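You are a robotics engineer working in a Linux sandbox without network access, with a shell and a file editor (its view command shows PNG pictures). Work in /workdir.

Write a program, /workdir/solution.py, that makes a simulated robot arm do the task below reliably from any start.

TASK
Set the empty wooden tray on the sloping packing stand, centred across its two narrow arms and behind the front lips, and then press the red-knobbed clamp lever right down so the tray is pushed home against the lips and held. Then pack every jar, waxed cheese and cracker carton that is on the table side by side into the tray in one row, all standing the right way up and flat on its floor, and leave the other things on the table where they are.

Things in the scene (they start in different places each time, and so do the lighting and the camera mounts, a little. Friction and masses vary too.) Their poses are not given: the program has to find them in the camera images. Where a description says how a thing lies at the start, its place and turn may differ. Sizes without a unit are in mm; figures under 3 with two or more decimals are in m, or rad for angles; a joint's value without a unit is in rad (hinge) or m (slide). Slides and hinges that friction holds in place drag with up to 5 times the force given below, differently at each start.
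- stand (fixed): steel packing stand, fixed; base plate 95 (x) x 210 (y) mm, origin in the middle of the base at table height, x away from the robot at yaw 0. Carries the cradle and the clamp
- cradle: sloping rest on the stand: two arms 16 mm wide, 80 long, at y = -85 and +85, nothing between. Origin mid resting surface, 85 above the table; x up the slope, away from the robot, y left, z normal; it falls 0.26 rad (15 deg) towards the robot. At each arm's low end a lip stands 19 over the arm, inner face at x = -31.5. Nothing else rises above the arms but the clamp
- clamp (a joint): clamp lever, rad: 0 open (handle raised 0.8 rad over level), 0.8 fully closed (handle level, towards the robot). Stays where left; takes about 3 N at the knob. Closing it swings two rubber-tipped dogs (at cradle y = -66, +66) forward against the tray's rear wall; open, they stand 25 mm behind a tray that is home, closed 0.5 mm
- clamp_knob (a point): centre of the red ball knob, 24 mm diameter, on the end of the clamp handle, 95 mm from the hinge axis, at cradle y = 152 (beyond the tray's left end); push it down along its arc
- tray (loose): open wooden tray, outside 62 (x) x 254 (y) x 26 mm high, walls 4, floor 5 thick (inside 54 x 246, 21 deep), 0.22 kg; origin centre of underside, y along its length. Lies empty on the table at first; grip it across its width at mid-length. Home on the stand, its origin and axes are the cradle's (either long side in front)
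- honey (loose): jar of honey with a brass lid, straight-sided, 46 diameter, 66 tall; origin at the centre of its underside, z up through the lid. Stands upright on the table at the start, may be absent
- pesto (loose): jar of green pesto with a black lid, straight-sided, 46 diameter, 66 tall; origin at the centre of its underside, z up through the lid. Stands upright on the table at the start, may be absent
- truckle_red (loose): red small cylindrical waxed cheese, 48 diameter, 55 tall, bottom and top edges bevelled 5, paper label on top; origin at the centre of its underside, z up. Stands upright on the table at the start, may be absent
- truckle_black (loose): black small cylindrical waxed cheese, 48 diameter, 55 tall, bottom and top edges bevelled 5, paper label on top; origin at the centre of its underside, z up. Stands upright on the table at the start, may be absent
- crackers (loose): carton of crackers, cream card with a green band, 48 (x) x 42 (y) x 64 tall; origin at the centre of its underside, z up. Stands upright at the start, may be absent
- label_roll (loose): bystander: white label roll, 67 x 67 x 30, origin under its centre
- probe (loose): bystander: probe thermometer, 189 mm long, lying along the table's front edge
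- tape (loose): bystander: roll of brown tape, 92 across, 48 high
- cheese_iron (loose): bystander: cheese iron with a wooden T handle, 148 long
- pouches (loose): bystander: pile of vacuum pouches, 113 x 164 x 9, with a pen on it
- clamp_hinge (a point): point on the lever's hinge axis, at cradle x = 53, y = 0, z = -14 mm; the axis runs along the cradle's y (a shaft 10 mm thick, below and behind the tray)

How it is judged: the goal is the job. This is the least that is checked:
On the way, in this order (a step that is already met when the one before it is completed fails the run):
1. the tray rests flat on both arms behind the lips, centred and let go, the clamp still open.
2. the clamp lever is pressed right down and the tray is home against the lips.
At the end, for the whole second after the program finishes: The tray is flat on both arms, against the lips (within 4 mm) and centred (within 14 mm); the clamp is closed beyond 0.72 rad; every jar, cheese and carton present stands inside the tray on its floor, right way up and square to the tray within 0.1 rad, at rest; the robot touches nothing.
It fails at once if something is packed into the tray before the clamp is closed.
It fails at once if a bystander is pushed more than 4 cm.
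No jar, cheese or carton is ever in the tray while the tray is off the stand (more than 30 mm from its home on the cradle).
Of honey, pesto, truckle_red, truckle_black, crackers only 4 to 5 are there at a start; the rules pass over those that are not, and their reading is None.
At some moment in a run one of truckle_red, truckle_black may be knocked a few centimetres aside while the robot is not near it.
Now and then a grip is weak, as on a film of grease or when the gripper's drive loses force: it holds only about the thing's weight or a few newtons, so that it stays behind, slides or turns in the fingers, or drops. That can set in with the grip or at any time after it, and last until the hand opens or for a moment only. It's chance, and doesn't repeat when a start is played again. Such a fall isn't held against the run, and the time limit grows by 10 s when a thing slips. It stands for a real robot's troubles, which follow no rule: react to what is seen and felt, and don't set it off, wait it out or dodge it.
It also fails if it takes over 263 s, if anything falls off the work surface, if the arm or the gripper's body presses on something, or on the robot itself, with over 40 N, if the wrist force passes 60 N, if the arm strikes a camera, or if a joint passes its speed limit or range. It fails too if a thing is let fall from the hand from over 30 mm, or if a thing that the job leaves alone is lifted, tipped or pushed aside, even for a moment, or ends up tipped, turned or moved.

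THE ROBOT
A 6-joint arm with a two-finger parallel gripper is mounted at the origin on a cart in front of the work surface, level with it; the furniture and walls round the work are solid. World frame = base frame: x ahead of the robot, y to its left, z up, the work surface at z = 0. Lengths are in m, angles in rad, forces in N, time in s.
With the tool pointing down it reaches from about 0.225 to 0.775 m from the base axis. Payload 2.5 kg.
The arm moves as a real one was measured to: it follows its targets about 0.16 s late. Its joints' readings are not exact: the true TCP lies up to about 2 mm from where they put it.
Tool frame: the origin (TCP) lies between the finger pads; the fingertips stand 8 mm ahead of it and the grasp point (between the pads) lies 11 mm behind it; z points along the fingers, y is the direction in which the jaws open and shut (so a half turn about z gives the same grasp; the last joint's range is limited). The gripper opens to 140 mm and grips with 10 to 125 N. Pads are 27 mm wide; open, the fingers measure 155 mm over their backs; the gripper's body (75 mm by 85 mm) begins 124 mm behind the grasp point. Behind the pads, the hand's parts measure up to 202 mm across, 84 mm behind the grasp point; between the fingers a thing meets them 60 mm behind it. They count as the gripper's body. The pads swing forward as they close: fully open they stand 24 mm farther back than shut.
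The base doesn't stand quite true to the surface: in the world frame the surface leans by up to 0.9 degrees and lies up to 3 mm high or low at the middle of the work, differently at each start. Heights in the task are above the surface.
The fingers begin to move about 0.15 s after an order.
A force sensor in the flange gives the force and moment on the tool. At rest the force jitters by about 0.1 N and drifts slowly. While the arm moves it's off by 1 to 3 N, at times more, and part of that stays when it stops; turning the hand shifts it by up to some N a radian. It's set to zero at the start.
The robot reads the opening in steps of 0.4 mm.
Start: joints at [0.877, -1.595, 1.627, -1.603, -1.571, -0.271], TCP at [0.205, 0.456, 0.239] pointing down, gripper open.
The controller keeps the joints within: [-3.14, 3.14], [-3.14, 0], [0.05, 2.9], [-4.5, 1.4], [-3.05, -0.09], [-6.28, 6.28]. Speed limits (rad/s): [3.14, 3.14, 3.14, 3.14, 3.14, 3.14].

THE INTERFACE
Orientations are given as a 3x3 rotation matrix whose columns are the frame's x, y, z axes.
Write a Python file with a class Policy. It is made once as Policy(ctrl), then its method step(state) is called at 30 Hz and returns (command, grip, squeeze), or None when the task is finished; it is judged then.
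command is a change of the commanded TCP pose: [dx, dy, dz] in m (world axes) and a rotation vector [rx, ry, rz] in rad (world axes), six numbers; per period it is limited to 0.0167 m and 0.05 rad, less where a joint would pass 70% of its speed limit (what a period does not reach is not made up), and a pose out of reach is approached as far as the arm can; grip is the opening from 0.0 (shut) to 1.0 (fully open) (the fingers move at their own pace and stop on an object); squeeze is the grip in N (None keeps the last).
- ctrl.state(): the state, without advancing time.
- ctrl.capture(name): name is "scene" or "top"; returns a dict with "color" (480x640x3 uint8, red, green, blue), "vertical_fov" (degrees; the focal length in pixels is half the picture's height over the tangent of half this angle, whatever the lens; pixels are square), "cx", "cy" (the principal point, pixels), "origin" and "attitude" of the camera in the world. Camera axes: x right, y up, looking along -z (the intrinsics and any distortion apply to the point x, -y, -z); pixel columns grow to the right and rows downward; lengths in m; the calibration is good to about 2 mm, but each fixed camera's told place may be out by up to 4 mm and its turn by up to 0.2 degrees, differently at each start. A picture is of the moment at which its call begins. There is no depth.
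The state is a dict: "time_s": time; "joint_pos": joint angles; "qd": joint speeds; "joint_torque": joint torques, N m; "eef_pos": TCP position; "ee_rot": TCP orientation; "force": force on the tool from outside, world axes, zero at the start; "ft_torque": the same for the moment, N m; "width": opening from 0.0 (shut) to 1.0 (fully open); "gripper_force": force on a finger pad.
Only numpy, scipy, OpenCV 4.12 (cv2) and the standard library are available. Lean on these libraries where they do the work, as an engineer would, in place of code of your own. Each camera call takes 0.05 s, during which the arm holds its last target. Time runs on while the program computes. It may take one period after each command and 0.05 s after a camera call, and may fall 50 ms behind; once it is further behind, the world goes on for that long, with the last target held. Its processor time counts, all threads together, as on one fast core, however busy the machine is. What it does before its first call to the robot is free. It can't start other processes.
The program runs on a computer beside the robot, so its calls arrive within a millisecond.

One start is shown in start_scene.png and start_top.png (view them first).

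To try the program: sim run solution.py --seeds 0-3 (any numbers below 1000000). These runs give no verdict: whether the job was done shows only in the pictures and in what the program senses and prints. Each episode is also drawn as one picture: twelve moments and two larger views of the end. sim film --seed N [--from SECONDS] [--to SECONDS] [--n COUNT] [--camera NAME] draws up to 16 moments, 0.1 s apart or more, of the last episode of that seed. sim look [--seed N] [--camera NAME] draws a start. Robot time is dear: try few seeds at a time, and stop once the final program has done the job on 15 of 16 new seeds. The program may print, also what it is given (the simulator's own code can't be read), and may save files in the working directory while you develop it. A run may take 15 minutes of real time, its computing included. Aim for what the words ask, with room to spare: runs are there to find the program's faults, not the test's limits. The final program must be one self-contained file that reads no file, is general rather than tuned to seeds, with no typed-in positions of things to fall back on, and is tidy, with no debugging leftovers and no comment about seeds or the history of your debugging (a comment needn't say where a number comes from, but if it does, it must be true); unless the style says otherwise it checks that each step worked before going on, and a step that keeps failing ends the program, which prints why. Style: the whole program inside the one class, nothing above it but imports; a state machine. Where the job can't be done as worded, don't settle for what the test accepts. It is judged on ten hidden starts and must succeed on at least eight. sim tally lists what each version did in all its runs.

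View /workdir/start_scene.png

View /workdir/start_top.png

```bash
cd /workdir; ls -la; sim --help; sim run --help; sim look --help; sim film --help; nproc; python3 -c "import cv2,scipy,numpy;print(cv2.__version__,scipy.__version__,numpy.__version__)"
```

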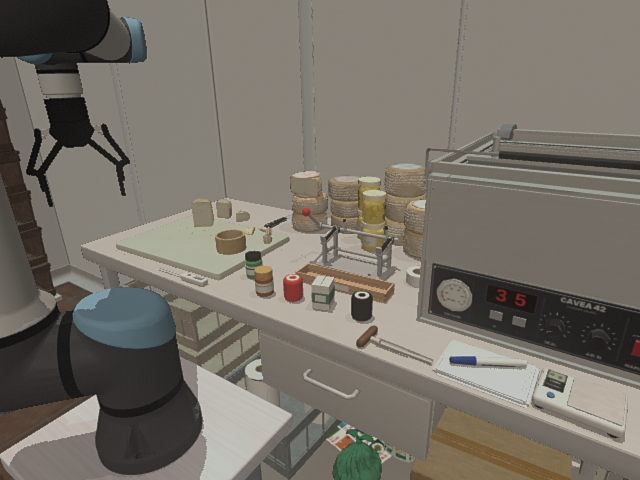

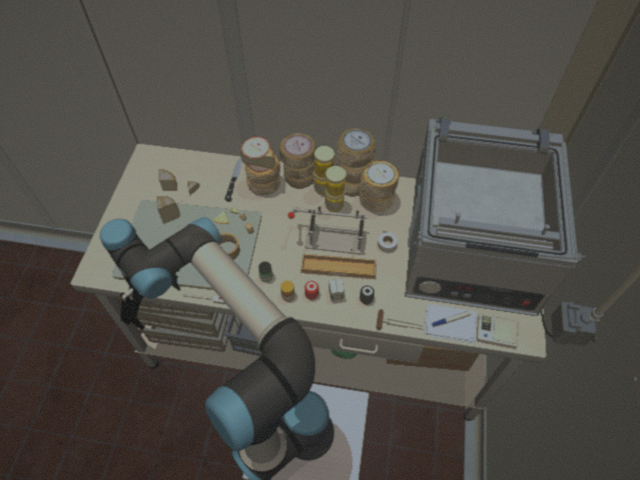

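```text
total 864
drwxr-xr-x  3 agent agent   4096 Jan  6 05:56 .
drwxr-xr-x 23 root  root    4096 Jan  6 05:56 ..
drwxr-xr-x  2 agent agent   4096 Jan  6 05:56 pics
-rw-r--r--  1 agent agent 385366 Jan  1  1970 start_scene.png
-rw-r--r--  1 agent agent 483208 Jan  1  1970 start_top.png
usage: sim [-h] {run,look,film,tally} ...

positional arguments:
  {run,look,film,tally}

options:
  -h, --help            show this help message and exit
usage: sim run [-h] [--seeds SEEDS] [--film] program

positional arguments:
  program

options:
  -h, --help     show this help message and exit
  --seeds SEEDS
  --film
usage: sim look [-h] [--seed SEED] [--camera CAMERA]

options:
  -h, --help       show this help message and exit
  --seed SEED
  --camera CAMERA
usage: sim film [-h] [--seed SEED] [--from START] [--to STOP] [--n N]
                [--camera CAMERA]

options:
  -h, --help       show this help message and exit
  --seed SEED
  --from START
  --to STOP
  --n N
  --camera CAMERA
4
4.12.0 1.16.1 2.3.5
```

```bash
cd /workdir; mkdir -p data; cat > cap.py <<'E'
import numpy as np, pickle, time, os
class Policy:
    def __init__(s, ctrl):
        s.c=ctrl
    def step(s, st):
        d={'st':st}
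        for n in ('scene','top'):
            d[n]=[s.c.capture(n) for _ in range(4)]
            print({k:(np.round(v,4).tolist() if k!='color' and not isinstance(v,(str,dict)) else (v if k!='color' else None)) for k,v in d[n][0].items()})
        k='%.5f'%d['top'][0]['origin'][0]
        print('KEY',k, st)
        pickle.dump(d,open('/workdir/data/c_%s.pkl'%k,'wb'))
        return None
E
time sim run cap.py --seeds 0-3; ls data pics; sim tally
```

```text
seed 0: ran (1.7 s)
  peaks (forces smoothed over 0.04 s; joint_speed as a share of its limit): {'wrist_N': 0.03, 'joint_speed': 0.0}
  printed:
    {'color': None, 'vertical_fov': 60.1322, 'cx': 319.4884, 'cy': 240.5252, 'origin': [-0.2493, -0.4925, 0.4905], 'attitude': [[0.5511, 0.3227, -0.7695], [-0.8337, 0.1729, -0.5245], [-0.0362, 0.9306, 0.3643]]}
    {'color': None, 'vertical_fov': 47.8167, 'cx': 318.0241, 'cy': 248.5839, 'origin': [-0.3857, -0.1158, 1.6035], 'attitude': [[0.1932, 0.8202, -0.5385], [-0.9811, 0.1588, -0.1102], [-0.0049, 0.5496, 0.8354]]}
    KEY -0.38572 {'time_s': 0.0, 'joint_pos': array([ 0.876696, -1.5945  ,  1.627212, -1.6035  , -1.5708  , -0.271308]), 'qd': array([ 0.00108276, -0.00055694, -0.00298973, -0.00027491, -0.00257489,
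           -0.00023074]), 'joint_torque': array([ 9.78198978e-03, -2.28401322e+01, -2.36779201e+01, -2.67649102e+00,
           -2.40827777e-02,  2.06592063e-02]), 'eef_pos': array([0.20515447, 0.45597812, 0.23919296]), 'ee_rot': array([[ 4.10308503e-01,  9.11946782e-01, -2.50326835e-06],
           [ 9.11946782e-01, -4.10308503e-01, -8.74994837e-06],
           [-9.00659955e-06,  1.30733070e-06, -1.00000000e+00]]), 'force': array([0., 0., 0.]), 'ft_torque': array([-7.51530466e-05, -1.05742738e-03,  6.39648817e-04]), 'gripper_force': 0.0, 'width': 0.9993428571428571}
seed 1: ran (1.7 s)
  peaks (forces smoothed over 0.04 s; joint_speed as a share of its limit): {'wrist_N': 0.03, 'joint_speed': 0.0}
  printed:
    {'color': None, 'vertical_fov': 60.1322, 'cx': 319.4884, 'cy': 240.5252, 'origin': [-0.2279, -0.4702, 0.507], 'attitude': [[0.557, 0.3195, -0.7666], [-0.8305, 0.2033, -0.5186], [-0.0099, 0.9255, 0.3786]]}
    {'color': None, 'vertical_fov': 47.8167, 'cx': 318.0241, 'cy': 248.5839, 'origin': [-0.364, -0.1125, 1.6108], 'attitude': [[0.1685, 0.8409, -0.5144], [-0.9856, 0.1363, -0.0999], [-0.0139, 0.5238, 0.8517]]}
    KEY -0.36395 {'time_s': 0.0, 'joint_pos': array([ 0.876696, -1.5945  ,  1.6272  , -1.6035  , -1.5708  , -0.271296]), 'qd': array([-0.00033463,  0.00037691, -0.00127082, -0.00072207,  0.00239446,
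            0.00190626]), 'joint_torque': array([ -0.30137049, -22.26790992, -23.689774  ,  -2.69711519,
             0.02626529,   0.0480219 ]), 'eef_pos': array([0.20515715, 0.45598134, 0.23919886]), 'ee_rot': array([[ 4.10319446e-01,  9.11941858e-01,  5.17306184e-06],
           [ 9.11941858e-01, -4.10319446e-01,  4.73605969e-07],
           [ 2.55450898e-06,  4.52320189e-06, -1.00000000e+00]]), 'force': array([0., 0., 0.]), 'ft_torque': array([0.01225618, 0.00817032, 0.00461827]), 'gripper_force': 0.0, 'width': 0.9993428571428571}
seed 2: ran (1.7 s)
  peaks (forces smoothed over 0.04 s; joint_speed as a share of its limit): {'wrist_N': 0.02, 'joint_speed': 0.0}
  printed:
    {'color': None, 'vertical_fov': 60.1322, 'cx': 319.4884, 'cy': 240.5252, 'origin': [-0.2548, -0.4955, 0.4943], 'attitude': [[0.5579, 0.3079, -0.7707], [-0.8299, 0.2031, -0.5196], [-0.0034, 0.9295, 0.3688]]}
    {'color': None, 'vertical_fov': 47.8167, 'cx': 318.0241, 'cy': 248.5839, 'origin': [-0.4037, -0.1373, 1.6206], 'attitude': [[0.1701, 0.8285, -0.5336], [-0.9851, 0.1284, -0.1147], [-0.0265, 0.5451, 0.8379]]}
    KEY -0.40366 {'time_s': 0.0, 'joint_pos': array([ 0.876708, -1.5945  ,  1.6272  , -1.6035  , -1.5708  , -0.271296]), 'qd': array([-0.00061868, -0.00082769,  0.00177941,  0.00039237,  0.00163514,
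           -0.00166518]), 'joint_torque': array([ 8.67334212e-02, -2.31011399e+01, -2.36705701e+01, -2.67083771e+00,
           -1.76787213e-02, -3.72232924e-02]), 'eef_pos': array([0.20515168, 0.4559838 , 0.23919886]), 'ee_rot': array([[ 4.10308503e-01,  9.11946782e-01,  5.17305616e-06],
           [ 9.11946782e-01, -4.10308503e-01,  4.73668046e-07],
           [ 2.55450898e-06,  4.52320189e-06, -1.00000000e+00]]), 'force': array([0., 0., 0.]), 'ft_torque': array([-0.00018815,  0.00178056,  0.00134271]), 'gripper_force': 0.0, 'width': 0.9993428571428571}
seed 3: ran (1.7 s)
  peaks (forces smoothed over 0.04 s; joint_speed as a share of its limit): {'wrist_N': 0.02, 'joint_speed': 0.0}
  printed:
    {'color': None, 'vertical_fov': 60.1322, 'cx': 319.4884, 'cy': 240.5252, 'origin': [-0.252, -0.4812, 0.4902], 'attitude': [[0.5802, 0.2726, -0.7675], [-0.814, 0.2283, -0.5342], [0.0296, 0.9347, 0.3543]]}
    {'color': None, 'vertical_fov': 47.8167, 'cx': 318.0241, 'cy': 248.5839, 'origin': [-0.4079, -0.1279, 1.6036], 'attitude': [[0.1942, 0.8195, -0.5391], [-0.9809, 0.1587, -0.1122], [-0.0064, 0.5506, 0.8347]]}
    KEY -0.40790 {'time_s': 0.0, 'joint_pos': array([ 0.876708, -1.5945  ,  1.6272  , -1.6035  , -1.570788, -0.271296]), 'qd': array([-0.00127982,  0.00099407, -0.00023992,  0.00170672, -0.00058499,
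           -0.00117597]), 'joint_torque': array([ 3.99236075e-01, -2.33127841e+01, -2.36725558e+01, -2.60674330e+00,
            3.21005045e-02, -7.35999983e-03]), 'eef_pos': array([0.20514858, 0.45598638, 0.23919886]), 'ee_rot': array([[ 4.10308503e-01,  9.11946782e-01, -4.05059030e-06],
           [ 9.11946782e-01, -4.10308503e-01,  8.14988756e-06],
           [ 5.77027209e-06, -7.03789095e-06, -1.00000000e+00]]), 'force': array([0., 0., 0.]), 'ft_torque': array([-0.00964861,  0.00151124,  0.00735538]), 'gripper_force': 0.0, 'width': 0.9993428571428571}
4 run
data:
c_-0.36395.pkl
c_-0.38572.pkl
c_-0.40366.pkl
c_-0.40790.pkl

pics:
version 1, cap.py: 4 runs, on seeds 0-3; peak wrist force 0 N, highest fall 0 mm, largest shift of a thing to be left alone 0 mm
The program as it stands hasn't run.

real	0m29.765s
user	0m0.073s
sys	0m0.028s
```

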